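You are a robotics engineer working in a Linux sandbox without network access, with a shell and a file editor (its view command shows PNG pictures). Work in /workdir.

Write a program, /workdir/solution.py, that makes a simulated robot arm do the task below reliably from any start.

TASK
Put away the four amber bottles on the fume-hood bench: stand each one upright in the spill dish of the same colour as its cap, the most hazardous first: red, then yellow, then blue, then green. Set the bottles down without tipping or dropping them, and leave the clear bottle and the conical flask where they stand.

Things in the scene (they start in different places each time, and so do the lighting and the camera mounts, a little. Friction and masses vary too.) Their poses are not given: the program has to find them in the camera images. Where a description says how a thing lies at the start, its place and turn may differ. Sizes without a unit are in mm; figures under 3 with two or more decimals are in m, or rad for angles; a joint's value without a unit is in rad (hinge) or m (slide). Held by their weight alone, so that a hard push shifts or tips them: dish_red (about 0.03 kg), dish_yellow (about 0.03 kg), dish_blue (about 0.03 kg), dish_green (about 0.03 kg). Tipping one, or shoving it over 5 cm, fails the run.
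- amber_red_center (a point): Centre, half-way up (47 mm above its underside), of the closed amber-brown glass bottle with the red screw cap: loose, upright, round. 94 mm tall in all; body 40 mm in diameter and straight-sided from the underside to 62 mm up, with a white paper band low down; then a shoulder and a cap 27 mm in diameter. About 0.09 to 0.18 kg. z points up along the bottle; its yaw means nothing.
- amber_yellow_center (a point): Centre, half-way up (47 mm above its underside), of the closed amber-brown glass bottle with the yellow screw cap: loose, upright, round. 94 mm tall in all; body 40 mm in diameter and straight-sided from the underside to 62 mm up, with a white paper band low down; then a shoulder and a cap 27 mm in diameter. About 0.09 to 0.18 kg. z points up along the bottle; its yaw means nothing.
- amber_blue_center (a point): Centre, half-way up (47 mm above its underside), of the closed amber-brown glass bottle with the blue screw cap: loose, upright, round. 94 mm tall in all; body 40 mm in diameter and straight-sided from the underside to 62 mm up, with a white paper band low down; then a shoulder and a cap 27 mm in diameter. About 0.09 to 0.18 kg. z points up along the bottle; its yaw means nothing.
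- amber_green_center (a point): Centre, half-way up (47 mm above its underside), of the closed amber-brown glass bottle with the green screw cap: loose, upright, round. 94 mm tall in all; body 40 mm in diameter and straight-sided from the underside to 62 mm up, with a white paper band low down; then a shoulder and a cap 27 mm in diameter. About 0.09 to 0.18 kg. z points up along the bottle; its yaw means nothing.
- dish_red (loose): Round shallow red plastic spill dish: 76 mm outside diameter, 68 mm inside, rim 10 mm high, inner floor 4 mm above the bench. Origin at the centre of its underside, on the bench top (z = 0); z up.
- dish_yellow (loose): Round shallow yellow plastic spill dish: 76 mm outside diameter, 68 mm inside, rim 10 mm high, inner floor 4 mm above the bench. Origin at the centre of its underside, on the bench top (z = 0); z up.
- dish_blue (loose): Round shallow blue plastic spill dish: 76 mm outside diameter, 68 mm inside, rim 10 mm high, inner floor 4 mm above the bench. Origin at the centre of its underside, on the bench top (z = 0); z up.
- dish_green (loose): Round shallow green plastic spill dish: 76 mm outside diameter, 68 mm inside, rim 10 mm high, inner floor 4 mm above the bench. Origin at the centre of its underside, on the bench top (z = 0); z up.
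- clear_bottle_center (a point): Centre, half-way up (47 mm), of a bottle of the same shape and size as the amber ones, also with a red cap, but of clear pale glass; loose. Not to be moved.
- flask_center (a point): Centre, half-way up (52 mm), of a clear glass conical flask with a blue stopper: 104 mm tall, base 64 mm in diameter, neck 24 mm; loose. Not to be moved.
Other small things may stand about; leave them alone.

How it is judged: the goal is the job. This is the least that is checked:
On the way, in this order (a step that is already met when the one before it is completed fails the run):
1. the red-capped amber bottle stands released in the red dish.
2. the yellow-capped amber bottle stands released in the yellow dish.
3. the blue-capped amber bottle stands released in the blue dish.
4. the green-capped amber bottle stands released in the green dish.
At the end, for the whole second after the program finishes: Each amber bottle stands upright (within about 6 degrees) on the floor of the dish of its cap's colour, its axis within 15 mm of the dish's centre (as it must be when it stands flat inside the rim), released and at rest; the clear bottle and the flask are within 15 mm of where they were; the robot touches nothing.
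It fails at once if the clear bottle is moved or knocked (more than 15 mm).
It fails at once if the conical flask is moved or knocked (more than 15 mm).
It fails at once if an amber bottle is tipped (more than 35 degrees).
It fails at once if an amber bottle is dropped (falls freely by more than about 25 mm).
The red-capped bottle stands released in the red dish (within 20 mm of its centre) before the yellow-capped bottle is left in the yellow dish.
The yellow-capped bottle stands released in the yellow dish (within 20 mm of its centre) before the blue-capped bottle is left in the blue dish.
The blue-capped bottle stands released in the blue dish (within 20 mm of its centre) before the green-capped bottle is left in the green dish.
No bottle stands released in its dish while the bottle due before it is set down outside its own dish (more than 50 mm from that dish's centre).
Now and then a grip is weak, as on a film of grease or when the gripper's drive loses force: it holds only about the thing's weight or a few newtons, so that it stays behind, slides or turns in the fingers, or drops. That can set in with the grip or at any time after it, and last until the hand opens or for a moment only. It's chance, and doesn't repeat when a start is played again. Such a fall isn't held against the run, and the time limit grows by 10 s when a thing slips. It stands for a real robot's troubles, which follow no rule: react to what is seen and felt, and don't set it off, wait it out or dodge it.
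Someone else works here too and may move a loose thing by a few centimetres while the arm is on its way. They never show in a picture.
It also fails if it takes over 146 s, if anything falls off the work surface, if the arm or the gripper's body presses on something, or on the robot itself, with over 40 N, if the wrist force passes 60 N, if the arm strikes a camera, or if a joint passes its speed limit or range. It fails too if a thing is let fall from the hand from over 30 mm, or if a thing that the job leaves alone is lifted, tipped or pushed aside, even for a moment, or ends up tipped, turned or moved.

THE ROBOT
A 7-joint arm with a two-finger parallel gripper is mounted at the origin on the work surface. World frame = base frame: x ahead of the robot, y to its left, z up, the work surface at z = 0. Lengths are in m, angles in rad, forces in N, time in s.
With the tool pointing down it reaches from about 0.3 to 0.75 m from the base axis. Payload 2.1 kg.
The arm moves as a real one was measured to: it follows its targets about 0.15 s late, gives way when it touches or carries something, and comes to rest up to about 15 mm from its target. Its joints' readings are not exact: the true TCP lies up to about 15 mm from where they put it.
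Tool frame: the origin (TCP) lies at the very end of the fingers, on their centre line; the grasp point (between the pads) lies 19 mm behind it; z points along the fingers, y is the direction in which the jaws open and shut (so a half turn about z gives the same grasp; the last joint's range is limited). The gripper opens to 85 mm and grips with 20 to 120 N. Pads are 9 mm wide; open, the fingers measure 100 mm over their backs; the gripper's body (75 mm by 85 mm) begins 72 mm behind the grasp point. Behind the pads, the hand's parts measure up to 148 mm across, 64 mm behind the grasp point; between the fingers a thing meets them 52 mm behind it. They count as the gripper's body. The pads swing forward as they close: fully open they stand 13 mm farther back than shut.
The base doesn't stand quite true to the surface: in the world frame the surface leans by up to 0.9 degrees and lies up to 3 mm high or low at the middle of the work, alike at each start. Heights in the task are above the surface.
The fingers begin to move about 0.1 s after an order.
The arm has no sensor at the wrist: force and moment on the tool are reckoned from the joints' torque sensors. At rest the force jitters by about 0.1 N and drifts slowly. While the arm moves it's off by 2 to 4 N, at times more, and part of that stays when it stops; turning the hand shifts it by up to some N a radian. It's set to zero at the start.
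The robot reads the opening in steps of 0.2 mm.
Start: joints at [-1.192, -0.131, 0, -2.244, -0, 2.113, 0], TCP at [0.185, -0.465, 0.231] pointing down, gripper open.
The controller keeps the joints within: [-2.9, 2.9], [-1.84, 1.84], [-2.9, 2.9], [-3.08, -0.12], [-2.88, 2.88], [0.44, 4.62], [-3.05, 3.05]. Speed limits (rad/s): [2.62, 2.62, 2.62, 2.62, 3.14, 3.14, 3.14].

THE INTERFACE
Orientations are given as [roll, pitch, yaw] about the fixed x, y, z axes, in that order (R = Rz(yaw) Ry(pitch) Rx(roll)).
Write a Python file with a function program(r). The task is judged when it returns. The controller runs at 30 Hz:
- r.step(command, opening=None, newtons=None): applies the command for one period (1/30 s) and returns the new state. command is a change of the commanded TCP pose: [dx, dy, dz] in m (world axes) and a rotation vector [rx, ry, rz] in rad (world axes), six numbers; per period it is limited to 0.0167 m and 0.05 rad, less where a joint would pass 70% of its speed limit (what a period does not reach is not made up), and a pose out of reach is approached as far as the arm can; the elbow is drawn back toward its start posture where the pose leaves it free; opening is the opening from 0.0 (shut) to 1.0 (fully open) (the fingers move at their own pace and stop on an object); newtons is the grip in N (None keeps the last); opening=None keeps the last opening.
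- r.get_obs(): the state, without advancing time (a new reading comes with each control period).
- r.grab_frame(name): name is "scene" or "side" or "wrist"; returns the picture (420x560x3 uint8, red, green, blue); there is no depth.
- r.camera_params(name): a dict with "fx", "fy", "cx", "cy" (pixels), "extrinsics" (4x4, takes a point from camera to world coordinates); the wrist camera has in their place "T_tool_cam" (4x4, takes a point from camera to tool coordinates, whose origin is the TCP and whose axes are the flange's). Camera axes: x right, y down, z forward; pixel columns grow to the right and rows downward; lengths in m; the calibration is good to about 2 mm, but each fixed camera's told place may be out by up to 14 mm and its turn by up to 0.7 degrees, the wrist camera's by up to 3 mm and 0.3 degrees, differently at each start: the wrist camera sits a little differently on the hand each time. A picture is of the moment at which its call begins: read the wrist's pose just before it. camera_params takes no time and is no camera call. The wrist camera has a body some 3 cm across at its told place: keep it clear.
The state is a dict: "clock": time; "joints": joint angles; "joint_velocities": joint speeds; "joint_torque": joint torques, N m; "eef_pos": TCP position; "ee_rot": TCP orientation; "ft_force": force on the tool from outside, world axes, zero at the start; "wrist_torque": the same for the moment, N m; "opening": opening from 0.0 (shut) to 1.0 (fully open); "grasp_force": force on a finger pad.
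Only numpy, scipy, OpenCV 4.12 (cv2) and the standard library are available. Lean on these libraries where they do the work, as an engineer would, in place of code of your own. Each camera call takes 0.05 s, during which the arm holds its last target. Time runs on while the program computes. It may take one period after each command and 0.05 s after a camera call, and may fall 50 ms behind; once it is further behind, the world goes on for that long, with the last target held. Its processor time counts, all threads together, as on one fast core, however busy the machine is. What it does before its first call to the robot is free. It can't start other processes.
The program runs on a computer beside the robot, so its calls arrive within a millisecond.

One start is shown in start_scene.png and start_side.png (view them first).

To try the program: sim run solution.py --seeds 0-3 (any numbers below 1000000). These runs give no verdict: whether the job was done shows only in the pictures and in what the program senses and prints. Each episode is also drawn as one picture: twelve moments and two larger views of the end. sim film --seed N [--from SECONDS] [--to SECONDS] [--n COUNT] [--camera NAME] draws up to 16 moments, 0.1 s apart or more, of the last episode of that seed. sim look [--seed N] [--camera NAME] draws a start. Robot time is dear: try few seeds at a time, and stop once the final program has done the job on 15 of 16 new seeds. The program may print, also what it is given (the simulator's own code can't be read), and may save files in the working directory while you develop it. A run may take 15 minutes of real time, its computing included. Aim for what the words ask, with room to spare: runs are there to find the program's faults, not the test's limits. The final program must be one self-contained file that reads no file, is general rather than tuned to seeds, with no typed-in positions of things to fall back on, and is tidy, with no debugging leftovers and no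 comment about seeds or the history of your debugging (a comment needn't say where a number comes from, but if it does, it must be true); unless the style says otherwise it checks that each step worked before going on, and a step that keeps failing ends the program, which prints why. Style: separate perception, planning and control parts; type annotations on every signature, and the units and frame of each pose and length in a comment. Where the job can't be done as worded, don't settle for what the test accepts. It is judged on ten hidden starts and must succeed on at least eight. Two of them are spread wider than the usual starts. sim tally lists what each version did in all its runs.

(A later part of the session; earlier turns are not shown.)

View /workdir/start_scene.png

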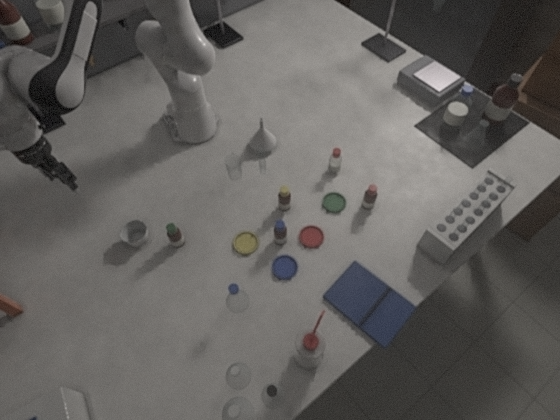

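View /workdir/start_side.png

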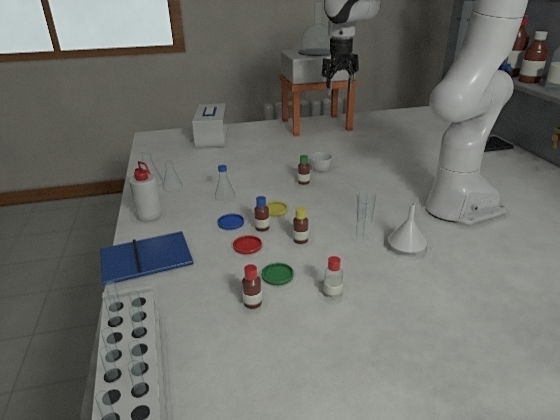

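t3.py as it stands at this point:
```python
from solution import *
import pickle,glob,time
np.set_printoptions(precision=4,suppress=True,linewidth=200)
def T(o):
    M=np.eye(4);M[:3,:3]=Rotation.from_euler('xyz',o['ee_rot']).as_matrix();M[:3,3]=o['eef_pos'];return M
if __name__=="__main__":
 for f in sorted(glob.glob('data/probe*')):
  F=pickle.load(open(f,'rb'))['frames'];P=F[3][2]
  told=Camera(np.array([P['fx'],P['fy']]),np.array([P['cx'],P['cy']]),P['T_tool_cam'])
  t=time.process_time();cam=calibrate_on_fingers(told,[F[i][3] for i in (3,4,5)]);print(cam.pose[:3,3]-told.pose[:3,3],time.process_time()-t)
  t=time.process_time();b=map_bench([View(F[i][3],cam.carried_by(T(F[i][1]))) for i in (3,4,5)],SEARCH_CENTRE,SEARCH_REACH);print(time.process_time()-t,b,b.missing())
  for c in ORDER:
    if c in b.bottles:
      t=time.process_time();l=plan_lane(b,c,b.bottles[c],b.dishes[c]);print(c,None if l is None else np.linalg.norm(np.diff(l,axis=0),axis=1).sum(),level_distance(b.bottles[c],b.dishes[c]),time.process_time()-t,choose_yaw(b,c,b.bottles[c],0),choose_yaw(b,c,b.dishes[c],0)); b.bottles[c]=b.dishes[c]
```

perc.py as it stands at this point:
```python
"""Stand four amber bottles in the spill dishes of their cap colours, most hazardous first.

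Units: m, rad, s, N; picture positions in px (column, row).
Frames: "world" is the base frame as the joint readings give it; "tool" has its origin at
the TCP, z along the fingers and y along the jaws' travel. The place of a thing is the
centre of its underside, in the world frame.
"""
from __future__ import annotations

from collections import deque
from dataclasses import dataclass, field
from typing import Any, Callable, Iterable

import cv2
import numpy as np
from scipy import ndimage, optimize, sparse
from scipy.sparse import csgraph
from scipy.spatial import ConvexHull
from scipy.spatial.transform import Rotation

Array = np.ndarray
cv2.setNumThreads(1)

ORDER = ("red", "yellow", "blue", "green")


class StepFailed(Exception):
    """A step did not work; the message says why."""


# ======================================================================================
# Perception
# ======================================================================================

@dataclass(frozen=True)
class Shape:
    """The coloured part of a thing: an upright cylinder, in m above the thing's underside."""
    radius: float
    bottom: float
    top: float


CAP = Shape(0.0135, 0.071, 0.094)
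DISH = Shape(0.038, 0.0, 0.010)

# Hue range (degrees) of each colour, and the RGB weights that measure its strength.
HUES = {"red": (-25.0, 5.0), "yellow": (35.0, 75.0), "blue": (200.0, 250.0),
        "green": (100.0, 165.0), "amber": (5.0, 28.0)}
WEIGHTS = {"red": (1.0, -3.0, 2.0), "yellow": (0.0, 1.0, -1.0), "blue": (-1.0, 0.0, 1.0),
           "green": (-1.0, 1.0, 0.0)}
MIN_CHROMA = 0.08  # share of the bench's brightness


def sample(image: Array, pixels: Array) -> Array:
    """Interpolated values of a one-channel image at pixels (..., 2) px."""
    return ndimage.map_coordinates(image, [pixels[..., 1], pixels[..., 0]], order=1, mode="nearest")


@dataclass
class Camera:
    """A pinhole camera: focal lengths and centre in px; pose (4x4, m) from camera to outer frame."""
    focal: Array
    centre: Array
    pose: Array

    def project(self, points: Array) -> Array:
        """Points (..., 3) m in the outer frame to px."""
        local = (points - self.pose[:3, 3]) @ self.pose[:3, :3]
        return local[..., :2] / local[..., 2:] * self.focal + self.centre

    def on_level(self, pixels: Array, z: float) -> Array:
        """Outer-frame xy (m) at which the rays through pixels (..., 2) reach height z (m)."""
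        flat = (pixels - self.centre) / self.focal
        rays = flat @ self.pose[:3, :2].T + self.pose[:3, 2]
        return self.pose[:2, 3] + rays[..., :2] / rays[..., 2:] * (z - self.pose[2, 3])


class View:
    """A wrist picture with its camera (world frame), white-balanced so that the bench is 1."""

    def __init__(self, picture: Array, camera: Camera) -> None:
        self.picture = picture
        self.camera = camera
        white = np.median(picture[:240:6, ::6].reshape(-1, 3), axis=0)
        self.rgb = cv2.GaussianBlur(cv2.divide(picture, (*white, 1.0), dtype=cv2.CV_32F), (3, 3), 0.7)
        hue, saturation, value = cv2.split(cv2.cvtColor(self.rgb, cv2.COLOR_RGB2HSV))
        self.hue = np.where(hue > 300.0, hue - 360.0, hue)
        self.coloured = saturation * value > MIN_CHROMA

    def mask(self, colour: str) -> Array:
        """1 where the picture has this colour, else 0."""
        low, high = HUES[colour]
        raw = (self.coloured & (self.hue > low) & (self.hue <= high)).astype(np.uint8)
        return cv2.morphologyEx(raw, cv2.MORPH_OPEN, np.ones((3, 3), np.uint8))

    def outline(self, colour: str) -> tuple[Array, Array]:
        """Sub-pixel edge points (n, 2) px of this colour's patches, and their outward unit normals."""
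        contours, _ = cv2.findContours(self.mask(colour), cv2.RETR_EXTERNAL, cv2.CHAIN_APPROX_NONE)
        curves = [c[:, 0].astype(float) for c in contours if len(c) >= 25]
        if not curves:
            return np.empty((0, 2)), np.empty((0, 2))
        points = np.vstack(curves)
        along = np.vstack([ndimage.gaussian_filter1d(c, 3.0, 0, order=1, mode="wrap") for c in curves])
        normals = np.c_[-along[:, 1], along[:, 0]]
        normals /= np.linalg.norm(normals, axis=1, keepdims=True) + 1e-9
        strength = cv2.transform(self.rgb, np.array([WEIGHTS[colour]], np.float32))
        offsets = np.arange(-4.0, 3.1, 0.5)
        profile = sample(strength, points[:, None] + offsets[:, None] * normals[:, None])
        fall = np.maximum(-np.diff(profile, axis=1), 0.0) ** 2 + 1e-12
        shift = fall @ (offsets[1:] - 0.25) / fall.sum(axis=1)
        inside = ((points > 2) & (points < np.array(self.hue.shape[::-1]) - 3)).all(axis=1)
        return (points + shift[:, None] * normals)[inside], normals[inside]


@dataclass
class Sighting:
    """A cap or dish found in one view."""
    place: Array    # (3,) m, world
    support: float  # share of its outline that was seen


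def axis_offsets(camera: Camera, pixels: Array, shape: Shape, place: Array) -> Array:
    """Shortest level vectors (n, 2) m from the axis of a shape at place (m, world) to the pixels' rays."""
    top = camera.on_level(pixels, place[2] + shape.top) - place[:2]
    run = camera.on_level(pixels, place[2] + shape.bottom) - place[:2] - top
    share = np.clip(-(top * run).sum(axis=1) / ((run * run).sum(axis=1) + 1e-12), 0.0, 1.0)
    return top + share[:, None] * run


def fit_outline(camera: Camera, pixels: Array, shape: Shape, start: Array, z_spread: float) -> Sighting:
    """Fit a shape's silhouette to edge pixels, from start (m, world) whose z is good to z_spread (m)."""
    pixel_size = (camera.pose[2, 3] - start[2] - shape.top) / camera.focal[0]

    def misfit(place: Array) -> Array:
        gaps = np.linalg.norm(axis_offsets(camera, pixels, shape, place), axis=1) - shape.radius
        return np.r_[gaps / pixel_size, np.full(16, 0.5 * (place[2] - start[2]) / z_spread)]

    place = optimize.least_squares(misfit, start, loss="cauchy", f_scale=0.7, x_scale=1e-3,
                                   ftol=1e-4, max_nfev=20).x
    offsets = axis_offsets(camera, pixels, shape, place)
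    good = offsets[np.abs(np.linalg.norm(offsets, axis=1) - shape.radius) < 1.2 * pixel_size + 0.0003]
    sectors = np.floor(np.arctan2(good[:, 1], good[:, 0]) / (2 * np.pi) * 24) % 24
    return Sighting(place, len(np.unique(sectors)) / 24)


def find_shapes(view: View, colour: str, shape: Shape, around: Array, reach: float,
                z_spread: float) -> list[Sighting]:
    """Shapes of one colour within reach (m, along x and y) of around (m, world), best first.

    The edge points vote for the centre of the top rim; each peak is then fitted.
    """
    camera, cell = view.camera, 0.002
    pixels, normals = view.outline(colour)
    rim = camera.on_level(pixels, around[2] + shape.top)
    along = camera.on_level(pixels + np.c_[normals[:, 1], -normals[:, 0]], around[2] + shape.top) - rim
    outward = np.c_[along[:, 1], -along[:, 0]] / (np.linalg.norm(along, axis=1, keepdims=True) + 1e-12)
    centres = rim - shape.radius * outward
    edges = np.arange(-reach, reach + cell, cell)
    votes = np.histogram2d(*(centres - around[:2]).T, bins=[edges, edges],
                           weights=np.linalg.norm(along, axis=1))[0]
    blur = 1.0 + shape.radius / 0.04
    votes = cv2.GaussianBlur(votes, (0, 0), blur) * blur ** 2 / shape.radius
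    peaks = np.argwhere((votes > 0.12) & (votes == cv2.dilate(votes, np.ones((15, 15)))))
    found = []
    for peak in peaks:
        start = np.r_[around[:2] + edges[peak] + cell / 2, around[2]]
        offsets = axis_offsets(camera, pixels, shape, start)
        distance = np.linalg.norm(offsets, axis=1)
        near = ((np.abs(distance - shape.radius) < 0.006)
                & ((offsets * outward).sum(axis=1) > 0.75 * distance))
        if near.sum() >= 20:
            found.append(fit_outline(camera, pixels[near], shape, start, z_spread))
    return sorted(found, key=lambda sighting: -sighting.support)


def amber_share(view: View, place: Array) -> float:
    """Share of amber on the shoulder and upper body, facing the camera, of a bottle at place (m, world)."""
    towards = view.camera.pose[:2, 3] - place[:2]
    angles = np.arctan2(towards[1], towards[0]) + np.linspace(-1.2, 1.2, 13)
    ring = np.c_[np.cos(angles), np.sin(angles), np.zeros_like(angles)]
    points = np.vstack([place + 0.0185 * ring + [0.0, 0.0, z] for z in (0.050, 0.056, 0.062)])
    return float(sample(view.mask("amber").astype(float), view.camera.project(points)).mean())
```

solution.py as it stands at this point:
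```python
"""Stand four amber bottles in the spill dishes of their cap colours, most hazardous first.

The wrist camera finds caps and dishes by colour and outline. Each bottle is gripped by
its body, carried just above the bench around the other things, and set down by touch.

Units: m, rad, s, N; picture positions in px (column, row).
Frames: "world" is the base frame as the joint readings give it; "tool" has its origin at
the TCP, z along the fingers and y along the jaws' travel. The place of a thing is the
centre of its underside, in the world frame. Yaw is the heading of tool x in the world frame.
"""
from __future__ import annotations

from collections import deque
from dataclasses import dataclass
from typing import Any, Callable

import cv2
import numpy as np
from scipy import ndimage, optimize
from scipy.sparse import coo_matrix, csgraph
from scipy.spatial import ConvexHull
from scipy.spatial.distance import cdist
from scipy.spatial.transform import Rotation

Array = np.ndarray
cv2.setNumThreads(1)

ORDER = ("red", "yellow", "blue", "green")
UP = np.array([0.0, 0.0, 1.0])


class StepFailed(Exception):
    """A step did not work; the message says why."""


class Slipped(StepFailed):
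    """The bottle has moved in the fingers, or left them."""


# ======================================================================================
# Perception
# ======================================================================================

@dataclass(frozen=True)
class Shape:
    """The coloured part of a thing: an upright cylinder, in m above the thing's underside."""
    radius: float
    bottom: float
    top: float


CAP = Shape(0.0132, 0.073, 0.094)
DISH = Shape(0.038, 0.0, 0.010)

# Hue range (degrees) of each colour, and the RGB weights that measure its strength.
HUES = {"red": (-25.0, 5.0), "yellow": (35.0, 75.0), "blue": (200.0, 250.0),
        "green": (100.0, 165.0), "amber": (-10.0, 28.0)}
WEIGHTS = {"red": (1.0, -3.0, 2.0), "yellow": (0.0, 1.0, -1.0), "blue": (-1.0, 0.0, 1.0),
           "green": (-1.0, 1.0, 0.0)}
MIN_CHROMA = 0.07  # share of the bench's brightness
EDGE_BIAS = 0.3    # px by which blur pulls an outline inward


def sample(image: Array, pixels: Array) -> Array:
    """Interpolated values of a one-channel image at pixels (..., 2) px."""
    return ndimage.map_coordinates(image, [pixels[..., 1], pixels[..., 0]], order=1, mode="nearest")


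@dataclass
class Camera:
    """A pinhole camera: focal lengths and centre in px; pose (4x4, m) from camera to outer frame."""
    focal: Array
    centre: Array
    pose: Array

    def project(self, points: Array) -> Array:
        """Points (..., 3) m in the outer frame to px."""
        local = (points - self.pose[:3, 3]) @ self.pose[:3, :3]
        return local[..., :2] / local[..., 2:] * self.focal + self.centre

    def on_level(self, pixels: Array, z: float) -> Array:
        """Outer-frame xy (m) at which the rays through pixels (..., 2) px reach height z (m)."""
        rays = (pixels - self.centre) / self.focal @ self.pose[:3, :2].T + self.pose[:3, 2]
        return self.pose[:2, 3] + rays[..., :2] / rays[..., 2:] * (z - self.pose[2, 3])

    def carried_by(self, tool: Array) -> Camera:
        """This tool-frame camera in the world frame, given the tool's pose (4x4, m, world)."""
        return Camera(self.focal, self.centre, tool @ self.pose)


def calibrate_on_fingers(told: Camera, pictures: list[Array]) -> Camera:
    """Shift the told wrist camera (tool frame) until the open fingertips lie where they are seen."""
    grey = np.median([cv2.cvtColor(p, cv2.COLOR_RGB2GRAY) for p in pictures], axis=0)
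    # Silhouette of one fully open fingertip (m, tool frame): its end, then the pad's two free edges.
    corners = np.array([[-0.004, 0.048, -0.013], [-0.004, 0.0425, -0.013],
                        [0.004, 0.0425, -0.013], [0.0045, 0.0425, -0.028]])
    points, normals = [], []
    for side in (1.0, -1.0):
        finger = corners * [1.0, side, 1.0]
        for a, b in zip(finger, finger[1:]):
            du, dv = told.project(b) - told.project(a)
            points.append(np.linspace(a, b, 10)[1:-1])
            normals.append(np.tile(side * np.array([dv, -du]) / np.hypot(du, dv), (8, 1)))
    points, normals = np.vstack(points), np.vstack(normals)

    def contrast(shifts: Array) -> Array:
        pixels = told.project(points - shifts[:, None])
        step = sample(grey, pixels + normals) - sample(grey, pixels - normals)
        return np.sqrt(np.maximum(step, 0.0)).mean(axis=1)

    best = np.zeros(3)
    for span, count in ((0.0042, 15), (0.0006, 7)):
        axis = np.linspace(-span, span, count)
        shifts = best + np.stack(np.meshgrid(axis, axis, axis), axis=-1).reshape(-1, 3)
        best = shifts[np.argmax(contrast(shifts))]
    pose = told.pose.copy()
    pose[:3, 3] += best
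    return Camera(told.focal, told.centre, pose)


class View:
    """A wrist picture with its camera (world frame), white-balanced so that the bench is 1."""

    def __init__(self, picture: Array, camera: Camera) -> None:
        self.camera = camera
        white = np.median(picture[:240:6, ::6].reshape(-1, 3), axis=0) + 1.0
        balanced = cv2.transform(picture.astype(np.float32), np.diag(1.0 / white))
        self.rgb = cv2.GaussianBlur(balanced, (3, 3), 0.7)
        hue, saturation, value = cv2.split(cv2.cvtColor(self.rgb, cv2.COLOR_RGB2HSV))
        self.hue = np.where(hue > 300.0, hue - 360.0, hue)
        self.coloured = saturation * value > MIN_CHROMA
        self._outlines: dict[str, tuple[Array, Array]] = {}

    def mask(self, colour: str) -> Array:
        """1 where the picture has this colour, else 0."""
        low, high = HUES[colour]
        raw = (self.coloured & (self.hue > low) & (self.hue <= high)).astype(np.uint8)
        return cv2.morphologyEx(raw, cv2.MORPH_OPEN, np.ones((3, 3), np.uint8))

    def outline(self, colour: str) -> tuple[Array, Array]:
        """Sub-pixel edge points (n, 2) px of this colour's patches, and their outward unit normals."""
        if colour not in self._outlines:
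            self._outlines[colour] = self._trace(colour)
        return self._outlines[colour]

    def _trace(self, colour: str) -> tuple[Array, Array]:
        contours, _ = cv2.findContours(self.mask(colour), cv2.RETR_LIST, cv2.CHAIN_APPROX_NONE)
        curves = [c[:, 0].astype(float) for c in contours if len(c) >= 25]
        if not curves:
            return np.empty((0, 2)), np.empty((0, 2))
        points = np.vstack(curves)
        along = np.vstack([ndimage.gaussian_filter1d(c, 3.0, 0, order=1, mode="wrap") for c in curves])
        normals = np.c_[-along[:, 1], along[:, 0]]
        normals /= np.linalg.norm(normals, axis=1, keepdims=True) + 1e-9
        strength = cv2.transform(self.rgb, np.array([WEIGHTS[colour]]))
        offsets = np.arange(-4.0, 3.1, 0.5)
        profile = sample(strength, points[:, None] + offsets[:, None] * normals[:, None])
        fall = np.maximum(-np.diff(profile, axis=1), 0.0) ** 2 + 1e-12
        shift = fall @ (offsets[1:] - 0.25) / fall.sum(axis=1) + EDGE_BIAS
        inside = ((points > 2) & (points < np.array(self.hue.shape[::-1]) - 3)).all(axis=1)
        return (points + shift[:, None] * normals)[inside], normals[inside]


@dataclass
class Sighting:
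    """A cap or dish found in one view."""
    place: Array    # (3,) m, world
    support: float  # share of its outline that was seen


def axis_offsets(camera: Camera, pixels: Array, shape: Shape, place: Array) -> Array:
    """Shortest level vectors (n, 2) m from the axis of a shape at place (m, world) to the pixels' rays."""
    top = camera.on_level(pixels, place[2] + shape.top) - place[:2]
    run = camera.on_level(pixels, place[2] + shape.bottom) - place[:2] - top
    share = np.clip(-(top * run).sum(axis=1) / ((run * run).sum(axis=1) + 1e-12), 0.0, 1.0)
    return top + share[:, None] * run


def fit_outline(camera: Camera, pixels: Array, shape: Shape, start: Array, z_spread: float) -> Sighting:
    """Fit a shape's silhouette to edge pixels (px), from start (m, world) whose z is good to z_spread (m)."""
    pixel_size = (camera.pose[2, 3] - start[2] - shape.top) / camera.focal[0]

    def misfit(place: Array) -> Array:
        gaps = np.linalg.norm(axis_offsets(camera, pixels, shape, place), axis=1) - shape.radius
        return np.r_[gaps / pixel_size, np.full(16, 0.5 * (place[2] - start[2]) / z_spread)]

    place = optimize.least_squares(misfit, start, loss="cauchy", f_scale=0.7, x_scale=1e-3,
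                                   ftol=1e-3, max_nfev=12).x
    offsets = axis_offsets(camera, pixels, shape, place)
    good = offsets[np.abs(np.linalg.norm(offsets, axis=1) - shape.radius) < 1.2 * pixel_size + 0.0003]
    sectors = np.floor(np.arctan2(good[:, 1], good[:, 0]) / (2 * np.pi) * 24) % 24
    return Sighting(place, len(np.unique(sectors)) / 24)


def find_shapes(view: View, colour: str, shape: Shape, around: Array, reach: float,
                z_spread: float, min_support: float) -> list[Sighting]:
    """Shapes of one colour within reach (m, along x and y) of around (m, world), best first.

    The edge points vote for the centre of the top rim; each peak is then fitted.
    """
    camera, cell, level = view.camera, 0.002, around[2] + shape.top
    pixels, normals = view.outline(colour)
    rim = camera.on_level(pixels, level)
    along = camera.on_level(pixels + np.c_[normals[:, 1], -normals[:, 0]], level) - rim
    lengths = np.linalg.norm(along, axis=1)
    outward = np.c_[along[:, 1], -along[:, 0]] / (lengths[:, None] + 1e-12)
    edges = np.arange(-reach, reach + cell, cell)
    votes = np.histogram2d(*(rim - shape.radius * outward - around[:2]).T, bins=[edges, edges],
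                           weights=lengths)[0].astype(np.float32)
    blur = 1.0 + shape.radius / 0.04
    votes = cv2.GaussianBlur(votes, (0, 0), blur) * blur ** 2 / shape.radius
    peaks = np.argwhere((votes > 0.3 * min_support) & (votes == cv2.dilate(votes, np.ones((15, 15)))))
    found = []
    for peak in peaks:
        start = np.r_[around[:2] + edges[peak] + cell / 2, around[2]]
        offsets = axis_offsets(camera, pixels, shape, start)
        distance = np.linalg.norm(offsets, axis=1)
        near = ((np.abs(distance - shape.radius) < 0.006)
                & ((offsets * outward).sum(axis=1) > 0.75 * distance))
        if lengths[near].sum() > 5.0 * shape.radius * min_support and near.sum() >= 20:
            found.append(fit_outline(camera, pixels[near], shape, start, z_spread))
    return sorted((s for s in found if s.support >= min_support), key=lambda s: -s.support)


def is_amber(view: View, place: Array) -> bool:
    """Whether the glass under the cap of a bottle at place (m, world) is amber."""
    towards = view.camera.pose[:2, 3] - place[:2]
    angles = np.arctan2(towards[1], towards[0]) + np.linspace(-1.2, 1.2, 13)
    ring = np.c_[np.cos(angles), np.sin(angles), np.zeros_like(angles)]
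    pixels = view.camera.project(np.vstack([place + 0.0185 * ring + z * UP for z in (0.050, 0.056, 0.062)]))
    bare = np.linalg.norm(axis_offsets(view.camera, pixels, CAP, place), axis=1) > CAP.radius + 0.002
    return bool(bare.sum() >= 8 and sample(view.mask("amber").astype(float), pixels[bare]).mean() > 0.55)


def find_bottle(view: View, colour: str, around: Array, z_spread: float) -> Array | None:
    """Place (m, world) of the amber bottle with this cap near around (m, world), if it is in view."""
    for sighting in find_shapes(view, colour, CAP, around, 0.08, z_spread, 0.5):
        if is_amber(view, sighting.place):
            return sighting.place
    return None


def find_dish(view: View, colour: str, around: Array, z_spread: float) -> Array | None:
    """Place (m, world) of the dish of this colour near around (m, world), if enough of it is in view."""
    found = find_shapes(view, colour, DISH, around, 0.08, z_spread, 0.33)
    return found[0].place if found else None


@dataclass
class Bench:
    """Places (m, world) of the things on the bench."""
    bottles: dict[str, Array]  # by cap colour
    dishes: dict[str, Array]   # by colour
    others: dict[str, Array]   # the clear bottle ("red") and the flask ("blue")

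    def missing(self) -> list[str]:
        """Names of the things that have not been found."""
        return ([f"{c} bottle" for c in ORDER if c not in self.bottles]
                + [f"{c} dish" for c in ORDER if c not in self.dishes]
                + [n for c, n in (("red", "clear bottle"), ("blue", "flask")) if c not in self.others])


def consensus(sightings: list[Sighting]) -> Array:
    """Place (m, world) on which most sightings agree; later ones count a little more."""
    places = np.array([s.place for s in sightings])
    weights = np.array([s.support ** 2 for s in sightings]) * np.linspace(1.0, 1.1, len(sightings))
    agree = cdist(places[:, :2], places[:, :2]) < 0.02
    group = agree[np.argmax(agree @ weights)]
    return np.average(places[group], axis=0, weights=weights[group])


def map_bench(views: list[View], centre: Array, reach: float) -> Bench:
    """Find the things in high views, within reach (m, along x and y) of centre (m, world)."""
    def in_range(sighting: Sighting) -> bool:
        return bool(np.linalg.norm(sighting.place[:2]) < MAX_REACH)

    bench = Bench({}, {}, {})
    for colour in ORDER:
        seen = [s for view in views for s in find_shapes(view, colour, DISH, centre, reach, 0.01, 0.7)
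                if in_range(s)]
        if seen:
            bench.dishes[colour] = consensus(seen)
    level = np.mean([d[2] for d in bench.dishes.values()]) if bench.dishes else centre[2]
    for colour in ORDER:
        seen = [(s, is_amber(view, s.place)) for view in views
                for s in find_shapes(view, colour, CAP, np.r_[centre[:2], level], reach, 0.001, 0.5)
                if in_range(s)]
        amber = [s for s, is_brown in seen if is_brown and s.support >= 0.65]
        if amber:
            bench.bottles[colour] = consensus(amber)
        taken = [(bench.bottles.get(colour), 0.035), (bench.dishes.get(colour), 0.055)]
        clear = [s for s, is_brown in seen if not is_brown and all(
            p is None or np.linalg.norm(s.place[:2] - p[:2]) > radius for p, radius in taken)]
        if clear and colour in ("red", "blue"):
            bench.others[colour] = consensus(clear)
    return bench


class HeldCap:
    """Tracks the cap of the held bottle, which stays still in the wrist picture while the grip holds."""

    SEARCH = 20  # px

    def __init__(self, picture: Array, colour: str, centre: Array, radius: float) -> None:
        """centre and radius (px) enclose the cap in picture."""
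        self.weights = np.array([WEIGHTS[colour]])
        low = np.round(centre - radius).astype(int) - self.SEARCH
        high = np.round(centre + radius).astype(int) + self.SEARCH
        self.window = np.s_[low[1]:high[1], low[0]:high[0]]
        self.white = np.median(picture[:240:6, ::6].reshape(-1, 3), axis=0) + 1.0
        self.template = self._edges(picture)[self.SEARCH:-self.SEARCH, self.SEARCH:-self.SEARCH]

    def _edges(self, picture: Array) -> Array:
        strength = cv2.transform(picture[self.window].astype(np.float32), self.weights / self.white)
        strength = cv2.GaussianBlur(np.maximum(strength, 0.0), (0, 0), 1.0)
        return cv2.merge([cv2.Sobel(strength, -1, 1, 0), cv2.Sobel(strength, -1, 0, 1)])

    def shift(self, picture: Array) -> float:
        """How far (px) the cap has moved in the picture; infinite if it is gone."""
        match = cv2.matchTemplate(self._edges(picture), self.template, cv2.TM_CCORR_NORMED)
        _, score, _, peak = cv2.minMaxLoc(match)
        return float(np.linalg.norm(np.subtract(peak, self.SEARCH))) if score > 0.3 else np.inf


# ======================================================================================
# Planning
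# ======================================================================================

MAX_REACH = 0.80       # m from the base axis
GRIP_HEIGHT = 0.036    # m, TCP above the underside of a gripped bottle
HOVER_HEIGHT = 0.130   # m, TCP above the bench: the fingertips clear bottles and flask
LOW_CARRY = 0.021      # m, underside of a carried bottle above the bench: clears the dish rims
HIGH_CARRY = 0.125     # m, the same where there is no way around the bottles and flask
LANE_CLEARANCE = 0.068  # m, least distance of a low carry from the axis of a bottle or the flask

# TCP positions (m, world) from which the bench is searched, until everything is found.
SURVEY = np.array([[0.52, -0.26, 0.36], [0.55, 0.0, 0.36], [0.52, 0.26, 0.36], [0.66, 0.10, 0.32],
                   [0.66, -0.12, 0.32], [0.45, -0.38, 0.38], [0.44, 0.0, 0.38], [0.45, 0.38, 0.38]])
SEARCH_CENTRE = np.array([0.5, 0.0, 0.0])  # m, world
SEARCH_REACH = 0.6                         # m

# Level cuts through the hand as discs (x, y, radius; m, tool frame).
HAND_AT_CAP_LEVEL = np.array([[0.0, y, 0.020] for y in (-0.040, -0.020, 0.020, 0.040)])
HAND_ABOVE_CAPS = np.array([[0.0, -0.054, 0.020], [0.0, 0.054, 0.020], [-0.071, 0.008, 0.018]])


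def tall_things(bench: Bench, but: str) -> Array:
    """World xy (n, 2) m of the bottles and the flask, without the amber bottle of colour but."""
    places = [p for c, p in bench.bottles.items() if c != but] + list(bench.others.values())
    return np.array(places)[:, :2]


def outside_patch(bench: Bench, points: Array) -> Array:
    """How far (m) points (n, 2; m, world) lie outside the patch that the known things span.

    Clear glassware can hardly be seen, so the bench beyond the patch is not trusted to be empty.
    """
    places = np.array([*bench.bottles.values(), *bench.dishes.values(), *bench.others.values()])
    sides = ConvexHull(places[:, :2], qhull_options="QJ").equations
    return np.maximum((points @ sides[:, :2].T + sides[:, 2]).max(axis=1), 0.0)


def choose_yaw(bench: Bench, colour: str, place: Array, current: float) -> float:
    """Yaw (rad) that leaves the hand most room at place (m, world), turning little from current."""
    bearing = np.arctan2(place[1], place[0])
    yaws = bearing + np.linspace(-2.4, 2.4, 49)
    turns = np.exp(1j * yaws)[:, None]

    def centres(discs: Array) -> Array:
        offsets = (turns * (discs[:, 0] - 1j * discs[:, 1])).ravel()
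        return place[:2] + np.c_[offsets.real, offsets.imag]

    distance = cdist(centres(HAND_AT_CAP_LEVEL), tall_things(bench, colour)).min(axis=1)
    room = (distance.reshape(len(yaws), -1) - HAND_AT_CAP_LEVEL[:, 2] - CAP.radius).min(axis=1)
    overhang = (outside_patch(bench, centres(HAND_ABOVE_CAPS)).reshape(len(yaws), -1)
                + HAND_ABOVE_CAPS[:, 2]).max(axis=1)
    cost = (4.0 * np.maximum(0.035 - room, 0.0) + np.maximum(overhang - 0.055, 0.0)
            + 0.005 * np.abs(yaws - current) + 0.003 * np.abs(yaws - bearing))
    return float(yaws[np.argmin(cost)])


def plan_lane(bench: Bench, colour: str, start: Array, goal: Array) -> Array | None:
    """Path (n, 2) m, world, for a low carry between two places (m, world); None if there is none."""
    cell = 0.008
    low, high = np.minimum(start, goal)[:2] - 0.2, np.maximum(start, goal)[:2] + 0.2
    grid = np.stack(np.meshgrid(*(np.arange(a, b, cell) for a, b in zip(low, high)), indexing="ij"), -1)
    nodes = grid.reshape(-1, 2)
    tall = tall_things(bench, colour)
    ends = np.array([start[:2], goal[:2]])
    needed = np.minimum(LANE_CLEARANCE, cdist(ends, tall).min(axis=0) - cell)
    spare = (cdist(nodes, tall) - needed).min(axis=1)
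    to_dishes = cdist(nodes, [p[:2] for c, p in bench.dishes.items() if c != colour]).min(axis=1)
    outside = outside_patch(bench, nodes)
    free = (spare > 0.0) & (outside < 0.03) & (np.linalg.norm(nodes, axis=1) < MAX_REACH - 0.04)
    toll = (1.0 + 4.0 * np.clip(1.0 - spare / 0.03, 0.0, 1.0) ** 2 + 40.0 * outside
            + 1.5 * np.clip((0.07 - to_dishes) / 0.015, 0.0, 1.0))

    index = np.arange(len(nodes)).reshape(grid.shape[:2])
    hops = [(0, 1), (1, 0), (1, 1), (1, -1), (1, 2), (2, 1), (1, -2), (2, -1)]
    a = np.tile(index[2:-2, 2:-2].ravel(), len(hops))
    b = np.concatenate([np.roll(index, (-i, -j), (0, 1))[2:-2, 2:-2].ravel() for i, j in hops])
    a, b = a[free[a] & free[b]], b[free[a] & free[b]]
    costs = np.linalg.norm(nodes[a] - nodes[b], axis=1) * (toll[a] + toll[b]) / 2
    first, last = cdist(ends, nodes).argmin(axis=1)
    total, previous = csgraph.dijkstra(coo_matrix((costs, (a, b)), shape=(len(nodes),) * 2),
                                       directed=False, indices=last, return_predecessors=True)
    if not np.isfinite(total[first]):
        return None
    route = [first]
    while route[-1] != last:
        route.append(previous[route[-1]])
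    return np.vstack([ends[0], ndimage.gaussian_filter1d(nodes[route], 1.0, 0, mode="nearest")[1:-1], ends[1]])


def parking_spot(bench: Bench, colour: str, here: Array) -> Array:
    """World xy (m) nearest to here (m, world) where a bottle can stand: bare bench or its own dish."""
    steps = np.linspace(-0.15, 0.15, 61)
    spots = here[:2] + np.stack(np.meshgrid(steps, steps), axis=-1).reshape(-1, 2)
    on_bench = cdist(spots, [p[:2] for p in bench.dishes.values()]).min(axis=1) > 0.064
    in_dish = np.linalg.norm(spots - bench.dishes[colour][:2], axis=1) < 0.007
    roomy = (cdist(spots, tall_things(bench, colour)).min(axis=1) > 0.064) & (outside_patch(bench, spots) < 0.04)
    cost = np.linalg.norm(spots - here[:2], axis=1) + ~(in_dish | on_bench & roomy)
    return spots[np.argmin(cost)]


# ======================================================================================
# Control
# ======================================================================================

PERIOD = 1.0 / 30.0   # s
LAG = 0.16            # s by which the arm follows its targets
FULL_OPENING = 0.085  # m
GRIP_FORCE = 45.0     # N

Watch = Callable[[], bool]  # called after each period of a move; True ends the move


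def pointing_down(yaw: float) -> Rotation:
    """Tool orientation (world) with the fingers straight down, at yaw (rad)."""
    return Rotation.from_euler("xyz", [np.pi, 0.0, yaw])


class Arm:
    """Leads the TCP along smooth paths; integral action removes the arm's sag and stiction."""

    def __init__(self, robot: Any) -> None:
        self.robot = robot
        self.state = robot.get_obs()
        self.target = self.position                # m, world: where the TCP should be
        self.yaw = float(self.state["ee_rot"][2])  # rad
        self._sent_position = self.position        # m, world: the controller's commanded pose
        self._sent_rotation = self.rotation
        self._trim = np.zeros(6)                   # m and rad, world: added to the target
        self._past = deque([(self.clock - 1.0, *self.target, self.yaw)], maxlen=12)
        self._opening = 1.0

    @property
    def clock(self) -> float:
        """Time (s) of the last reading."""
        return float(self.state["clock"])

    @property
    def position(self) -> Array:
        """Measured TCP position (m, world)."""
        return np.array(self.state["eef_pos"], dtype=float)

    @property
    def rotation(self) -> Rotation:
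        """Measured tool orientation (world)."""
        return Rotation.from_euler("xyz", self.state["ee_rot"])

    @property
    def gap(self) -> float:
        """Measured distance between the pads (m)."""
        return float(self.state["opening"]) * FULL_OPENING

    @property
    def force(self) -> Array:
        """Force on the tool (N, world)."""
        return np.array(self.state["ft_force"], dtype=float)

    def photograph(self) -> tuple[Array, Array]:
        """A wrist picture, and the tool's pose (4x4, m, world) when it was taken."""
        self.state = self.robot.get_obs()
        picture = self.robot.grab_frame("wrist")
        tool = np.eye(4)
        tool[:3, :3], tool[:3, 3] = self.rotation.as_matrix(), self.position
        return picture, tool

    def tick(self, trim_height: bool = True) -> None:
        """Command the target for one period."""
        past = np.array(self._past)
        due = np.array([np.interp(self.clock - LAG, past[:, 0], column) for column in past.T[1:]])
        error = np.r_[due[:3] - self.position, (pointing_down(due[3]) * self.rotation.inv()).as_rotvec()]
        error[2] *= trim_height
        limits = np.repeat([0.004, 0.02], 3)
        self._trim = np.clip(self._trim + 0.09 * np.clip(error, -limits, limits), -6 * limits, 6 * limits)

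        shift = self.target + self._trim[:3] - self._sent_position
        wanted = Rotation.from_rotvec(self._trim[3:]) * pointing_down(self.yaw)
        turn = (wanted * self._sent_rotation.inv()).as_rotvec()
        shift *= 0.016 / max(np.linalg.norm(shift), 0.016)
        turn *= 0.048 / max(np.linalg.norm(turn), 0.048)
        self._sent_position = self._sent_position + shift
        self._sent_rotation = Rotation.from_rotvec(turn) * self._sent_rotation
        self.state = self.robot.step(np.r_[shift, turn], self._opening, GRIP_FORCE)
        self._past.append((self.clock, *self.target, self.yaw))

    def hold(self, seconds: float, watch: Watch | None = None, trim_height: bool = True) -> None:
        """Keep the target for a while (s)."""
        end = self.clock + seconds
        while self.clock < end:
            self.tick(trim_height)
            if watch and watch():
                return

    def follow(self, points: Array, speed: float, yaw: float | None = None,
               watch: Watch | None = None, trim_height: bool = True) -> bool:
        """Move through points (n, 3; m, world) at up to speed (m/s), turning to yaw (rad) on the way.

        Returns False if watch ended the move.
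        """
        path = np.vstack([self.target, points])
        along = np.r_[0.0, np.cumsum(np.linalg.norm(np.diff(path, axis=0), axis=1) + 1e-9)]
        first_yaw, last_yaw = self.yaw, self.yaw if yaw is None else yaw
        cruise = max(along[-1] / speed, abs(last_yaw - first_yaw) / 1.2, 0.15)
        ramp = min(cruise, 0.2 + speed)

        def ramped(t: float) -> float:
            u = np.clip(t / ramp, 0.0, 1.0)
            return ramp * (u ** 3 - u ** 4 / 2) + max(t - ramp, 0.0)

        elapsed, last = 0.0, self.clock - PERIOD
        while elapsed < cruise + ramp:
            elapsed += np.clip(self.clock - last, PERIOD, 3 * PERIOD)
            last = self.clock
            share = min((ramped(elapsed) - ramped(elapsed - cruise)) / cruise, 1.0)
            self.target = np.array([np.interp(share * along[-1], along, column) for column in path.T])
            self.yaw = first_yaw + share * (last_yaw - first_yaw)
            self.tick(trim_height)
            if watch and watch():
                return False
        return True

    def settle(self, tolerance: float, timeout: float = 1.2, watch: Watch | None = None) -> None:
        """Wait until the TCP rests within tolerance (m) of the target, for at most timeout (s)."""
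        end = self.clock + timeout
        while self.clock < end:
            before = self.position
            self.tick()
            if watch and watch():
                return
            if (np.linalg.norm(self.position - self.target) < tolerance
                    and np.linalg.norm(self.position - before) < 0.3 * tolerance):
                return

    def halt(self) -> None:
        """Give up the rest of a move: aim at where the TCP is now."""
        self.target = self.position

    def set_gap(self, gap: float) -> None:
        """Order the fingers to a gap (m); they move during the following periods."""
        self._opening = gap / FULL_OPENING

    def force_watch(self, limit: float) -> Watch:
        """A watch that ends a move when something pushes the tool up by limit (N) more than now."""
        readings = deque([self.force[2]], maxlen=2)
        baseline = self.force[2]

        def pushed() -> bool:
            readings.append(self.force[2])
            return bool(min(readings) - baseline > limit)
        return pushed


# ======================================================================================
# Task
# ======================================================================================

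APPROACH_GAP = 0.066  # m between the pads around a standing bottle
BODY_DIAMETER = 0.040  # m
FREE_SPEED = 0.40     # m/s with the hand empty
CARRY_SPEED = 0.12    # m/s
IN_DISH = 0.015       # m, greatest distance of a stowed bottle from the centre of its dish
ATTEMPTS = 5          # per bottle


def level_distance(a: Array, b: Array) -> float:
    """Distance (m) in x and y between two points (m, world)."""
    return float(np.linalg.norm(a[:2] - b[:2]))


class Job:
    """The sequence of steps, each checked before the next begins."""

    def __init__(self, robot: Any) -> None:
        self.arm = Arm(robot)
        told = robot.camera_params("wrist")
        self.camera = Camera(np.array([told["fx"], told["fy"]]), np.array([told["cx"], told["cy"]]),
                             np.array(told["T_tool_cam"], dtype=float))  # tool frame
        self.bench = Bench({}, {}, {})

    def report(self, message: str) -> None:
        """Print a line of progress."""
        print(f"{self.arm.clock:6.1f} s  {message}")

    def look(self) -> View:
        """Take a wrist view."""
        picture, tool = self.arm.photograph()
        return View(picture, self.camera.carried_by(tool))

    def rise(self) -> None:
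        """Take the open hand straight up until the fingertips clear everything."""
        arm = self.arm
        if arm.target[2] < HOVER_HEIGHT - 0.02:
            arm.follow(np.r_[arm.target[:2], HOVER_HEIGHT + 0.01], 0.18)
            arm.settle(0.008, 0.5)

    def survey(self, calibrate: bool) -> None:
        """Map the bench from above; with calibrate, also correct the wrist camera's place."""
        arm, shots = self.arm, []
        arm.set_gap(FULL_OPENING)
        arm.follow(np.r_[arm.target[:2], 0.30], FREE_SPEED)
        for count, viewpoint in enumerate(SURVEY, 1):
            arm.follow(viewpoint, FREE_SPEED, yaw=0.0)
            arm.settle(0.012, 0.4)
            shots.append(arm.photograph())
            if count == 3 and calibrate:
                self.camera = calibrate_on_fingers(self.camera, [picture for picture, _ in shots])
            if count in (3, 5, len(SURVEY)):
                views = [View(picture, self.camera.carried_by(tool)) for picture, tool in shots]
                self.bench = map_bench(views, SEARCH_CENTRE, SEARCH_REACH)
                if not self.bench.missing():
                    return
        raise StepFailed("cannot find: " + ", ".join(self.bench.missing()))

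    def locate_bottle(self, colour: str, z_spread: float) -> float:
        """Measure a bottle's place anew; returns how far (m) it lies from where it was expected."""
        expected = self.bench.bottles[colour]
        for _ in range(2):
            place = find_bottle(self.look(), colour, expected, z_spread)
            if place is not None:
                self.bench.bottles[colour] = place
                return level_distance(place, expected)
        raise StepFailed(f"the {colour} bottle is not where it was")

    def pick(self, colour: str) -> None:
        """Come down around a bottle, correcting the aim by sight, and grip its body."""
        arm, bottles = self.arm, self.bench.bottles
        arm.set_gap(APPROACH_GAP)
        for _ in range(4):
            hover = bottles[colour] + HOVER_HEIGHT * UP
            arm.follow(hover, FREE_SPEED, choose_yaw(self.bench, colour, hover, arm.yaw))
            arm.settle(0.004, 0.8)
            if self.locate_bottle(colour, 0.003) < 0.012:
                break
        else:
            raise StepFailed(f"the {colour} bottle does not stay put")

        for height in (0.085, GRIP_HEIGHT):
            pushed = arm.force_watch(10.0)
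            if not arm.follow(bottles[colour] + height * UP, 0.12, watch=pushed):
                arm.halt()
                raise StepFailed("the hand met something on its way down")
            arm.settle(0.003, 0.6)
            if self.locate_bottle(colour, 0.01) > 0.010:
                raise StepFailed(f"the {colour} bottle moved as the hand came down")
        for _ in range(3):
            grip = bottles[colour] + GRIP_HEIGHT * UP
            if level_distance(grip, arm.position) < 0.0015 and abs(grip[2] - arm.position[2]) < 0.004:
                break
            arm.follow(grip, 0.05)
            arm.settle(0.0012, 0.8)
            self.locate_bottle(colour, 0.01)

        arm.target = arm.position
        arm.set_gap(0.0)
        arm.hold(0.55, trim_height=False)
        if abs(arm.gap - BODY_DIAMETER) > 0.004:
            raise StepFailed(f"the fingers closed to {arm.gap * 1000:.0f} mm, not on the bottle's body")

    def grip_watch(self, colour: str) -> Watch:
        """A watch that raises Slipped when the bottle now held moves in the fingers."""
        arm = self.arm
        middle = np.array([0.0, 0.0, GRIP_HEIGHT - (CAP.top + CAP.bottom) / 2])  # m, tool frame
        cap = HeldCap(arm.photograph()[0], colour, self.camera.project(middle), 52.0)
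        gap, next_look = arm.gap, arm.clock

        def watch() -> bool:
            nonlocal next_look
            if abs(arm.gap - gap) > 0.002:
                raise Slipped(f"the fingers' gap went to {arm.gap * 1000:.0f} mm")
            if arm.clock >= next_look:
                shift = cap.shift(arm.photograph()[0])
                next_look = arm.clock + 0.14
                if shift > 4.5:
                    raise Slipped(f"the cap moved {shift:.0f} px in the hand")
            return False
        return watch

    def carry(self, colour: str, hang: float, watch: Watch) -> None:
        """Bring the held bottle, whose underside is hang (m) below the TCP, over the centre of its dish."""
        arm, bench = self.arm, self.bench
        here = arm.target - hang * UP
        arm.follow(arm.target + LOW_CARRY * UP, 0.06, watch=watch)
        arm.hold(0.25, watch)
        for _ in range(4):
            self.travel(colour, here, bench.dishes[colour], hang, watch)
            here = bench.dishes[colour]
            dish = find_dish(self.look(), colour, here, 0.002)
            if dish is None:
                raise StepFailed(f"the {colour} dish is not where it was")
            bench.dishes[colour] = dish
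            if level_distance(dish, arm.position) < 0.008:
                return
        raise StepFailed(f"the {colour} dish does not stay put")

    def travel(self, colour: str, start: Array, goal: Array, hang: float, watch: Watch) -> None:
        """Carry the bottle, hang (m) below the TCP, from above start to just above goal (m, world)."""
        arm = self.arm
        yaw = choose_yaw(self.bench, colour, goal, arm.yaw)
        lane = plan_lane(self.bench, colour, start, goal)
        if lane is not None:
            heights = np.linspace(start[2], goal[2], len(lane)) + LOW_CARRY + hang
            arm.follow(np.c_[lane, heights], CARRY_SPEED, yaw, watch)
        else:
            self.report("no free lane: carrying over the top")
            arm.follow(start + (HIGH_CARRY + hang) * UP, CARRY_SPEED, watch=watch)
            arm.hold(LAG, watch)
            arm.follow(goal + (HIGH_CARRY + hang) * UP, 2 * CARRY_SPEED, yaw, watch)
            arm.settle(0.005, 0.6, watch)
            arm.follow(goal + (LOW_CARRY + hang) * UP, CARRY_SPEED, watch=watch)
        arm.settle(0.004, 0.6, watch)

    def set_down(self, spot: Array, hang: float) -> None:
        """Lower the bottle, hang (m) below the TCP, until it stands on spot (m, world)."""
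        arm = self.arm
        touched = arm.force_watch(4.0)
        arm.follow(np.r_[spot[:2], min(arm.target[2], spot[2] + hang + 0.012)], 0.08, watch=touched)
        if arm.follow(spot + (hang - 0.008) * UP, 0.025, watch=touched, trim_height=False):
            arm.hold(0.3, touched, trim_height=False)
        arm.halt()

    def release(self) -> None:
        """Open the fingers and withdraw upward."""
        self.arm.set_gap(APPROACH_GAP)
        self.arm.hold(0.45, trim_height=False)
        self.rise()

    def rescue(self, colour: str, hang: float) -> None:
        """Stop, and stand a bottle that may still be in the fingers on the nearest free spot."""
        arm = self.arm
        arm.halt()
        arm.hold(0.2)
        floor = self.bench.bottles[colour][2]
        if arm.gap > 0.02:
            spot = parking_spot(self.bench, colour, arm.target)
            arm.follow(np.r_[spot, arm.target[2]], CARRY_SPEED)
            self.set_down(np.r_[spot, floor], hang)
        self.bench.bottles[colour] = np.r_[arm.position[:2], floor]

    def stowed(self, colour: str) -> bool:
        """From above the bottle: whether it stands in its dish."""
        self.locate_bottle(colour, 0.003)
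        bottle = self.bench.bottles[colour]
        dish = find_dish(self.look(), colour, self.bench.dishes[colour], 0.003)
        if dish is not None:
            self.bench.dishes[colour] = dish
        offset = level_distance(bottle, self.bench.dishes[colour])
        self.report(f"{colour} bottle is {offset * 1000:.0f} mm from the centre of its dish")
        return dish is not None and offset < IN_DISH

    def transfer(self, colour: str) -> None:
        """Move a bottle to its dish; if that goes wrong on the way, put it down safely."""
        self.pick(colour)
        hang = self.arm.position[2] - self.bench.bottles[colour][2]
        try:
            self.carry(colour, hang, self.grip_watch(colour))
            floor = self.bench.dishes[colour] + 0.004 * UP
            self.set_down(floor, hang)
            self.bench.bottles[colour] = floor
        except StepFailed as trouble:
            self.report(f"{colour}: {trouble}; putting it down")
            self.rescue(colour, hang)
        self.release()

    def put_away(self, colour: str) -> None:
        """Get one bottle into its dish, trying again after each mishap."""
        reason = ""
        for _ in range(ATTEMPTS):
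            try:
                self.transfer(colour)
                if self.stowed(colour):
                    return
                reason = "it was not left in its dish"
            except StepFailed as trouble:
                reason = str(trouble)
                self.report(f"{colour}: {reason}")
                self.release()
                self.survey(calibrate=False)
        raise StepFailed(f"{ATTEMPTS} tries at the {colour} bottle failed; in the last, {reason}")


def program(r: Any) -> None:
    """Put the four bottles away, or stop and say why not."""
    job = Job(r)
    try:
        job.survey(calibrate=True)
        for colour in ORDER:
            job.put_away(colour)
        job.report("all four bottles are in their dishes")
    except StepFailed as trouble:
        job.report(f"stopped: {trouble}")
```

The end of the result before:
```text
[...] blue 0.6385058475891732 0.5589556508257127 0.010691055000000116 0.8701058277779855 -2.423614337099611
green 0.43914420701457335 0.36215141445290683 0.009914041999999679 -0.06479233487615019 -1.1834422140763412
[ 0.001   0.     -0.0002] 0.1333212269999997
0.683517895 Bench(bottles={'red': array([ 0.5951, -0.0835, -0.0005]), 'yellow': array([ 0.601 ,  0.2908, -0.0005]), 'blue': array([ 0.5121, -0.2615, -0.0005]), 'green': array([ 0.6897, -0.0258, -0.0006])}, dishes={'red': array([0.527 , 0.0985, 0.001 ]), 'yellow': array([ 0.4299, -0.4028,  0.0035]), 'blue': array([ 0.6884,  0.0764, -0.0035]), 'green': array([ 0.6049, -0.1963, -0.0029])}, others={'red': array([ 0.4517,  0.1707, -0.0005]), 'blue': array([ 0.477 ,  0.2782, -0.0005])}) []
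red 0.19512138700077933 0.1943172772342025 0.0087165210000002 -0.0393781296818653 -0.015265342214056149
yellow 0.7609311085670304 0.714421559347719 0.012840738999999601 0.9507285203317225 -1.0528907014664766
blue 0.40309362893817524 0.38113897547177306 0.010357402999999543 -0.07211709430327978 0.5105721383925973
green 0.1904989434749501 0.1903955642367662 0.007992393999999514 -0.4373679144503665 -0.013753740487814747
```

```bash
cd /workdir; cat > t4.py <<'E'
from t3 import *
out=[]
for f in sorted(glob.glob('data/probe*')):
  F=pickle.load(open(f,'rb'))['frames'];P=F[3][2]
  cam=Camera(np.array([P['fx'],P['fy']]),np.array([P['cx'],P['cy']]),P['T_tool_cam'])
  for i in (3,4,5):
    v=View(F[i][3],cam.carried_by(T(F[i][1])))
    hsv=cv2.cvtColor(v.rgb,cv2.COLOR_RGB2HSV)
    for c in ORDER:
      for s in find_shapes(v,c,CAP,SEARCH_CENTRE,.6,.001,.55):
        place=s.place
        towards = v.camera.pose[:2, 3] - place[:2]
        angles = np.arctan2(towards[1], towards[0]) + np.linspace(-1.2, 1.2, 13)
        ring = np.c_[np.cos(angles), np.sin(angles), np.zeros_like(angles)]
        px = v.camera.project(np.vstack([place + 0.0185 * ring + z * UP for z in (0.050, 0.056, 0.062)]))
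        bare = np.linalg.norm(axis_offsets(v.camera, px, CAP, place), axis=1) > CAP.radius + 0.002
        q=lambda im:np.percentile(sample(im,px[bare]),[20,50,80]).round(2) if bare.any() else None
        print(i,c,place[:2],round(s.support,2),is_amber(v,place),bare.sum(),q(v.hue),q(hsv[...,1]),q(hsv[...,2]))
E
python3 t4.py
```

```text
3 red [0.5358 0.0967] 1.0 True 39 [7.   7.65 8.42] [0.21 0.23 0.32] [0.37 0.43 0.56]
3 red [0.4738 0.0128] 0.92 False 39 [59.62 61.02 65.09] [0.04 0.04 0.04] [0.85 0.88 0.93]
3 yellow [ 0.5994 -0.07  ] 1.0 True 39 [8.38 8.81 9.42] [0.18 0.26 0.34] [0.38 0.52 0.69]
3 blue [0.6146 0.0296] 0.58 False 39 [180.   180.22 187.56] [0.01 0.01 0.02] [0.92 0.97 0.99]
4 red [0.4752 0.0138] 1.0 False 39 [50.09 54.94 57.52] [0.03 0.04 0.04] [0.87 0.89 0.93]
4 red [0.5381 0.0997] 1.0 True 39 [ 8.32  9.36 10.43] [0.18 0.26 0.32] [0.34 0.5  0.65]
4 yellow [ 0.6017 -0.0703] 1.0 True 39 [8.51 9.1  9.88] [0.22 0.26 0.3 ] [0.57 0.65 0.7 ]
4 blue [0.6176 0.0259] 0.83 False 39 [170.37 178.05 179.7 ] [0.01 0.01 0.02] [0.79 0.82 0.92]
4 green [0.5492 0.2231] 0.96 True 39 [7.48 8.   8.66] [0.2  0.23 0.31] [0.37 0.46 0.56]
5 red [0.4754 0.0128] 1.0 False 39 [69.84 73.74 78.64] [0.03 0.03 0.04] [0.82 0.85 0.88]
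5 red [0.5387 0.0986] 1.0 True 39 [8.48 9.07 9.71] [0.21 0.25 0.3 ] [0.55 0.63 0.7 ]
5 yellow [ 0.6025 -0.0721] 1.0 True 39 [7.82 8.22 8.8 ] [0.27 0.32 0.35] [0.53 0.57 0.6 ]
5 blue [0.4274 0.3456] 1.0 True 39 [7.89 8.69 9.23] [0.2  0.25 0.34] [0.31 0.41 0.54]
5 blue [0.619  0.0188] 1.0 False 39 [175.72 180.   181.17] [0.02 0.02 0.02] [0.77 0.79 0.86]
5 green [0.5507 0.2238] 1.0 True 39 [8.82 9.5  9.81] [0.18 0.25 0.32] [0.41 0.57 0.69]
3 red [ 0.4214 -0.171 ] 1.0 False 39 [ 37.52  70.82 126.28] [0.   0.01 0.01] [0.89 0.92 0.97]
3 green [ 0.7203 -0.0488] 0.88 False 39 [3.28 4.38 5.07] [0.1  0.13 0.16] [0.48 0.55 0.59]
4 red [ 0.4229 -0.1709] 1.0 False 39 [182.26 187.09 195.65] [0.01 0.01 0.02] [0.86 0.89 0.91]
4 red [0.4954 0.318 ] 0.83 True 39 [4.27 6.3  7.56] [0.13 0.14 0.17] [0.51 0.53 0.65]
4 yellow [0.4976 0.2209] 1.0 False 39 [5.74 7.2  8.36] [0.1  0.12 0.15] [0.54 0.6  0.67]
4 blue [0.3985 0.2533] 1.0 True 39 [0.19 3.98 5.2 ] [0.12 0.17 0.21] [0.49 0.53 0.62]
4 blue [0.6327 0.1719] 0.58 False 39 [204.22 208.73 214.36] [0.02 0.02 0.02] [1.01 1.08 1.11]
4 green [ 0.7241 -0.0488] 0.96 True 39 [3.73 5.56 6.51] [0.14 0.21 0.29] [0.38 0.47 0.56]
5 red [0.4959 0.3211] 1.0 False 39 [6.06 7.65 8.71] [0.09 0.12 0.16] [0.52 0.59 0.67]
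5 yellow [0.4986 0.2232] 1.0 False 39 [11.16 11.94 13.16] [0.1  0.12 0.13] [0.49 0.52 0.57]
5 blue [0.3981 0.256 ] 1.0 True 39 [3.32 5.42 6.57] [0.12 0.17 0.21] [0.51 0.6  0.65]
5 blue [0.6378 0.1671] 0.67 False 39 [182.61 187.26 189.69] [0.01 0.01 0.01] [1.01 1.03 1.05]
3 red [ 0.5924 -0.0845] 0.92 True 39 [7.52 8.51 8.89] [0.12 0.14 0.18] [0.44 0.52 0.65]
3 blue [ 0.5102 -0.2617] 1.0 True 39 [7.64 8.37 9.12] [0.16 0.18 0.21] [0.55 0.67 0.74]
4 red [ 0.5952 -0.0827] 0.96 True 39 [8.39 9.07 9.46] [0.15 0.19 0.24] [0.52 0.64 0.73]
4 red [0.4504 0.1691] 0.88 False 39 [165.63 167.4  169.3 ] [0.02 0.03 0.03] [0.9  0.92 0.96]
4 yellow [0.5984 0.2885] 1.0 True 39 [7.92 8.63 9.81] [0.12 0.17 0.19] [0.49 0.52 0.58]
4 blue [ 0.5117 -0.2608] 1.0 True 39 [8.79 9.15 9.69] [0.23 0.29 0.32] [0.56 0.63 0.66]
4 blue [0.4757 0.283 ] 0.62 False 39 [160.53 163.43 167.02] [0.01 0.01 0.02] [0.93 1.05 1.12]
4 green [ 0.6873 -0.0258] 0.92 True 39 [6.28 7.31 8.23] [0.15 0.18 0.22] [0.48 0.56 0.66]
5 red [0.4509 0.1715] 1.0 False 39 [-10.07  41.49  82.28] [0.01 0.01 0.01] [0.74 0.79 0.88]
5 yellow [0.6009 0.2923] 1.0 True 39 [6.5  7.02 7.7 ] [0.13 0.16 0.2 ] [0.43 0.52 0.62]
5 blue [0.4763 0.2776] 0.75 False 39 [197.91 204.01 210.59] [0.01 0.01 0.01] [0.97 0.97 0.99]
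5 green [ 0.689  -0.0255] 1.0 True 39 [6.52 7.53 8.12] [0.22 0.26 0.31] [0.49 0.57 0.61]
```

```bash
cd /workdir; python3 - <<'E'
s=open('solution.py').read()
s=s.replace('''    return bool(bare.sum() >= 8 and sample(view.mask("amber").astype(float), pixels[bare]).mean() > 0.55)''','''    red, green = (sample(view.rgb[..., channel], pixels[bare]) for channel in (0, 1))
    return bool(bare.sum() >= 8 and np.mean(green < 0.95 * red) > 0.6)''')
s=s.replace('''"blue": (200.0, 250.0),
        "green": (100.0, 165.0), "amber": (-10.0, 28.0)}''','''"blue": (200.0, 250.0), "green": (100.0, 165.0)}''')
s=s.replace("MIN_CHROMA = 0.07","MIN_CHROMA = 0.08")
open('solution.py','w').write(s)
E
python3 t3.py | grep Bench | sed 's/.*}) //'; python3 mkdev.py; sim run dev.py --seeds 1,6
```

```text
[]
[]
[]
seed 1: stopped at 100.77 s: the program stopped with an error, or used up its computing time (100.77 s, 0.47 s of it while the program computed)
  peaks (forces smoothed over 0.04 s; joint_speed as a share of its limit): {'wrist_N': 8.66, 'joint_speed': 0.42}
  printed:
    Traceback (most recent call last):
      File "/workdir/dev.py", line 853, in program
        pickle.dump(REC,open(f'data/run_{tag}.pkl','wb'))
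        ~~~~~~~~~~~^^^^^^^^^^^^^^^^^^^^^^^^^^^^^^^^^^^^^^
    OSError: [Errno 27] File too large
        survey 0.0 4.8 [-0.0008 -0.0018  0.0024]
      21.4 s  red bottle is 4 mm from the centre of its dish
      33.9 s  yellow bottle is 2 mm from the centre of its dish
      49.9 s  blue bottle is 4 mm from the centre of its dish
      60.9 s  green: the cap moved 10 px in the hand; putting it down
      64.0 s  green bottle is 251 mm from the centre of its dish
      72.4 s  green: the cap moved 15 px in the hand; putting it down
      76.0 s  green bottle is 95 mm from the centre of its dish
      80.3 s  green: the green bottle is not where it was
        survey 81.9 89.4 [-0.0008 -0.0018  0.0024]
     100.7 s  green bottle is 3 mm from the centre of its dish
     100.7 s  all four bottles are in their dishes
    rec 216214409
seed 6: stopped at 60.96 s: the program stopped with an error, or used up its computing time (60.96 s, 0.16 s of it while the program computed)
  peaks (forces smoothed over 0.04 s; joint_speed as a share of its limit): {'wrist_N': 7.43, 'joint_speed': 0.37}
  printed:
    Traceback (most recent call last):
      File "/workdir/dev.py", line 853, in program
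        pickle.dump(REC,open(f'data/run_{tag}.pkl','wb'))
        ~~~~~~~~~~~^^^^^^^^^^^^^^^^^^^^^^^^^^^^^^^^^^^^^^
    OSError: [Errno 27] File too large
        survey 0.0 4.8 [0.     0.001  0.0042]
      19.9 s  red bottle is 2 mm from the centre of its dish
      32.0 s  yellow bottle is 1 mm from the centre of its dish
      49.1 s  blue bottle is 3 mm from the centre of its dish
      60.9 s  green bottle is 4 mm from the centre of its dish
      60.9 s  all four bottles are in their dishes
    rec 216085093
seed 1 drawn, picture: /workdir/pics/film_6_1.png
seed 6 drawn, picture: /workdir/pics/film_6_6.png
2 run
```

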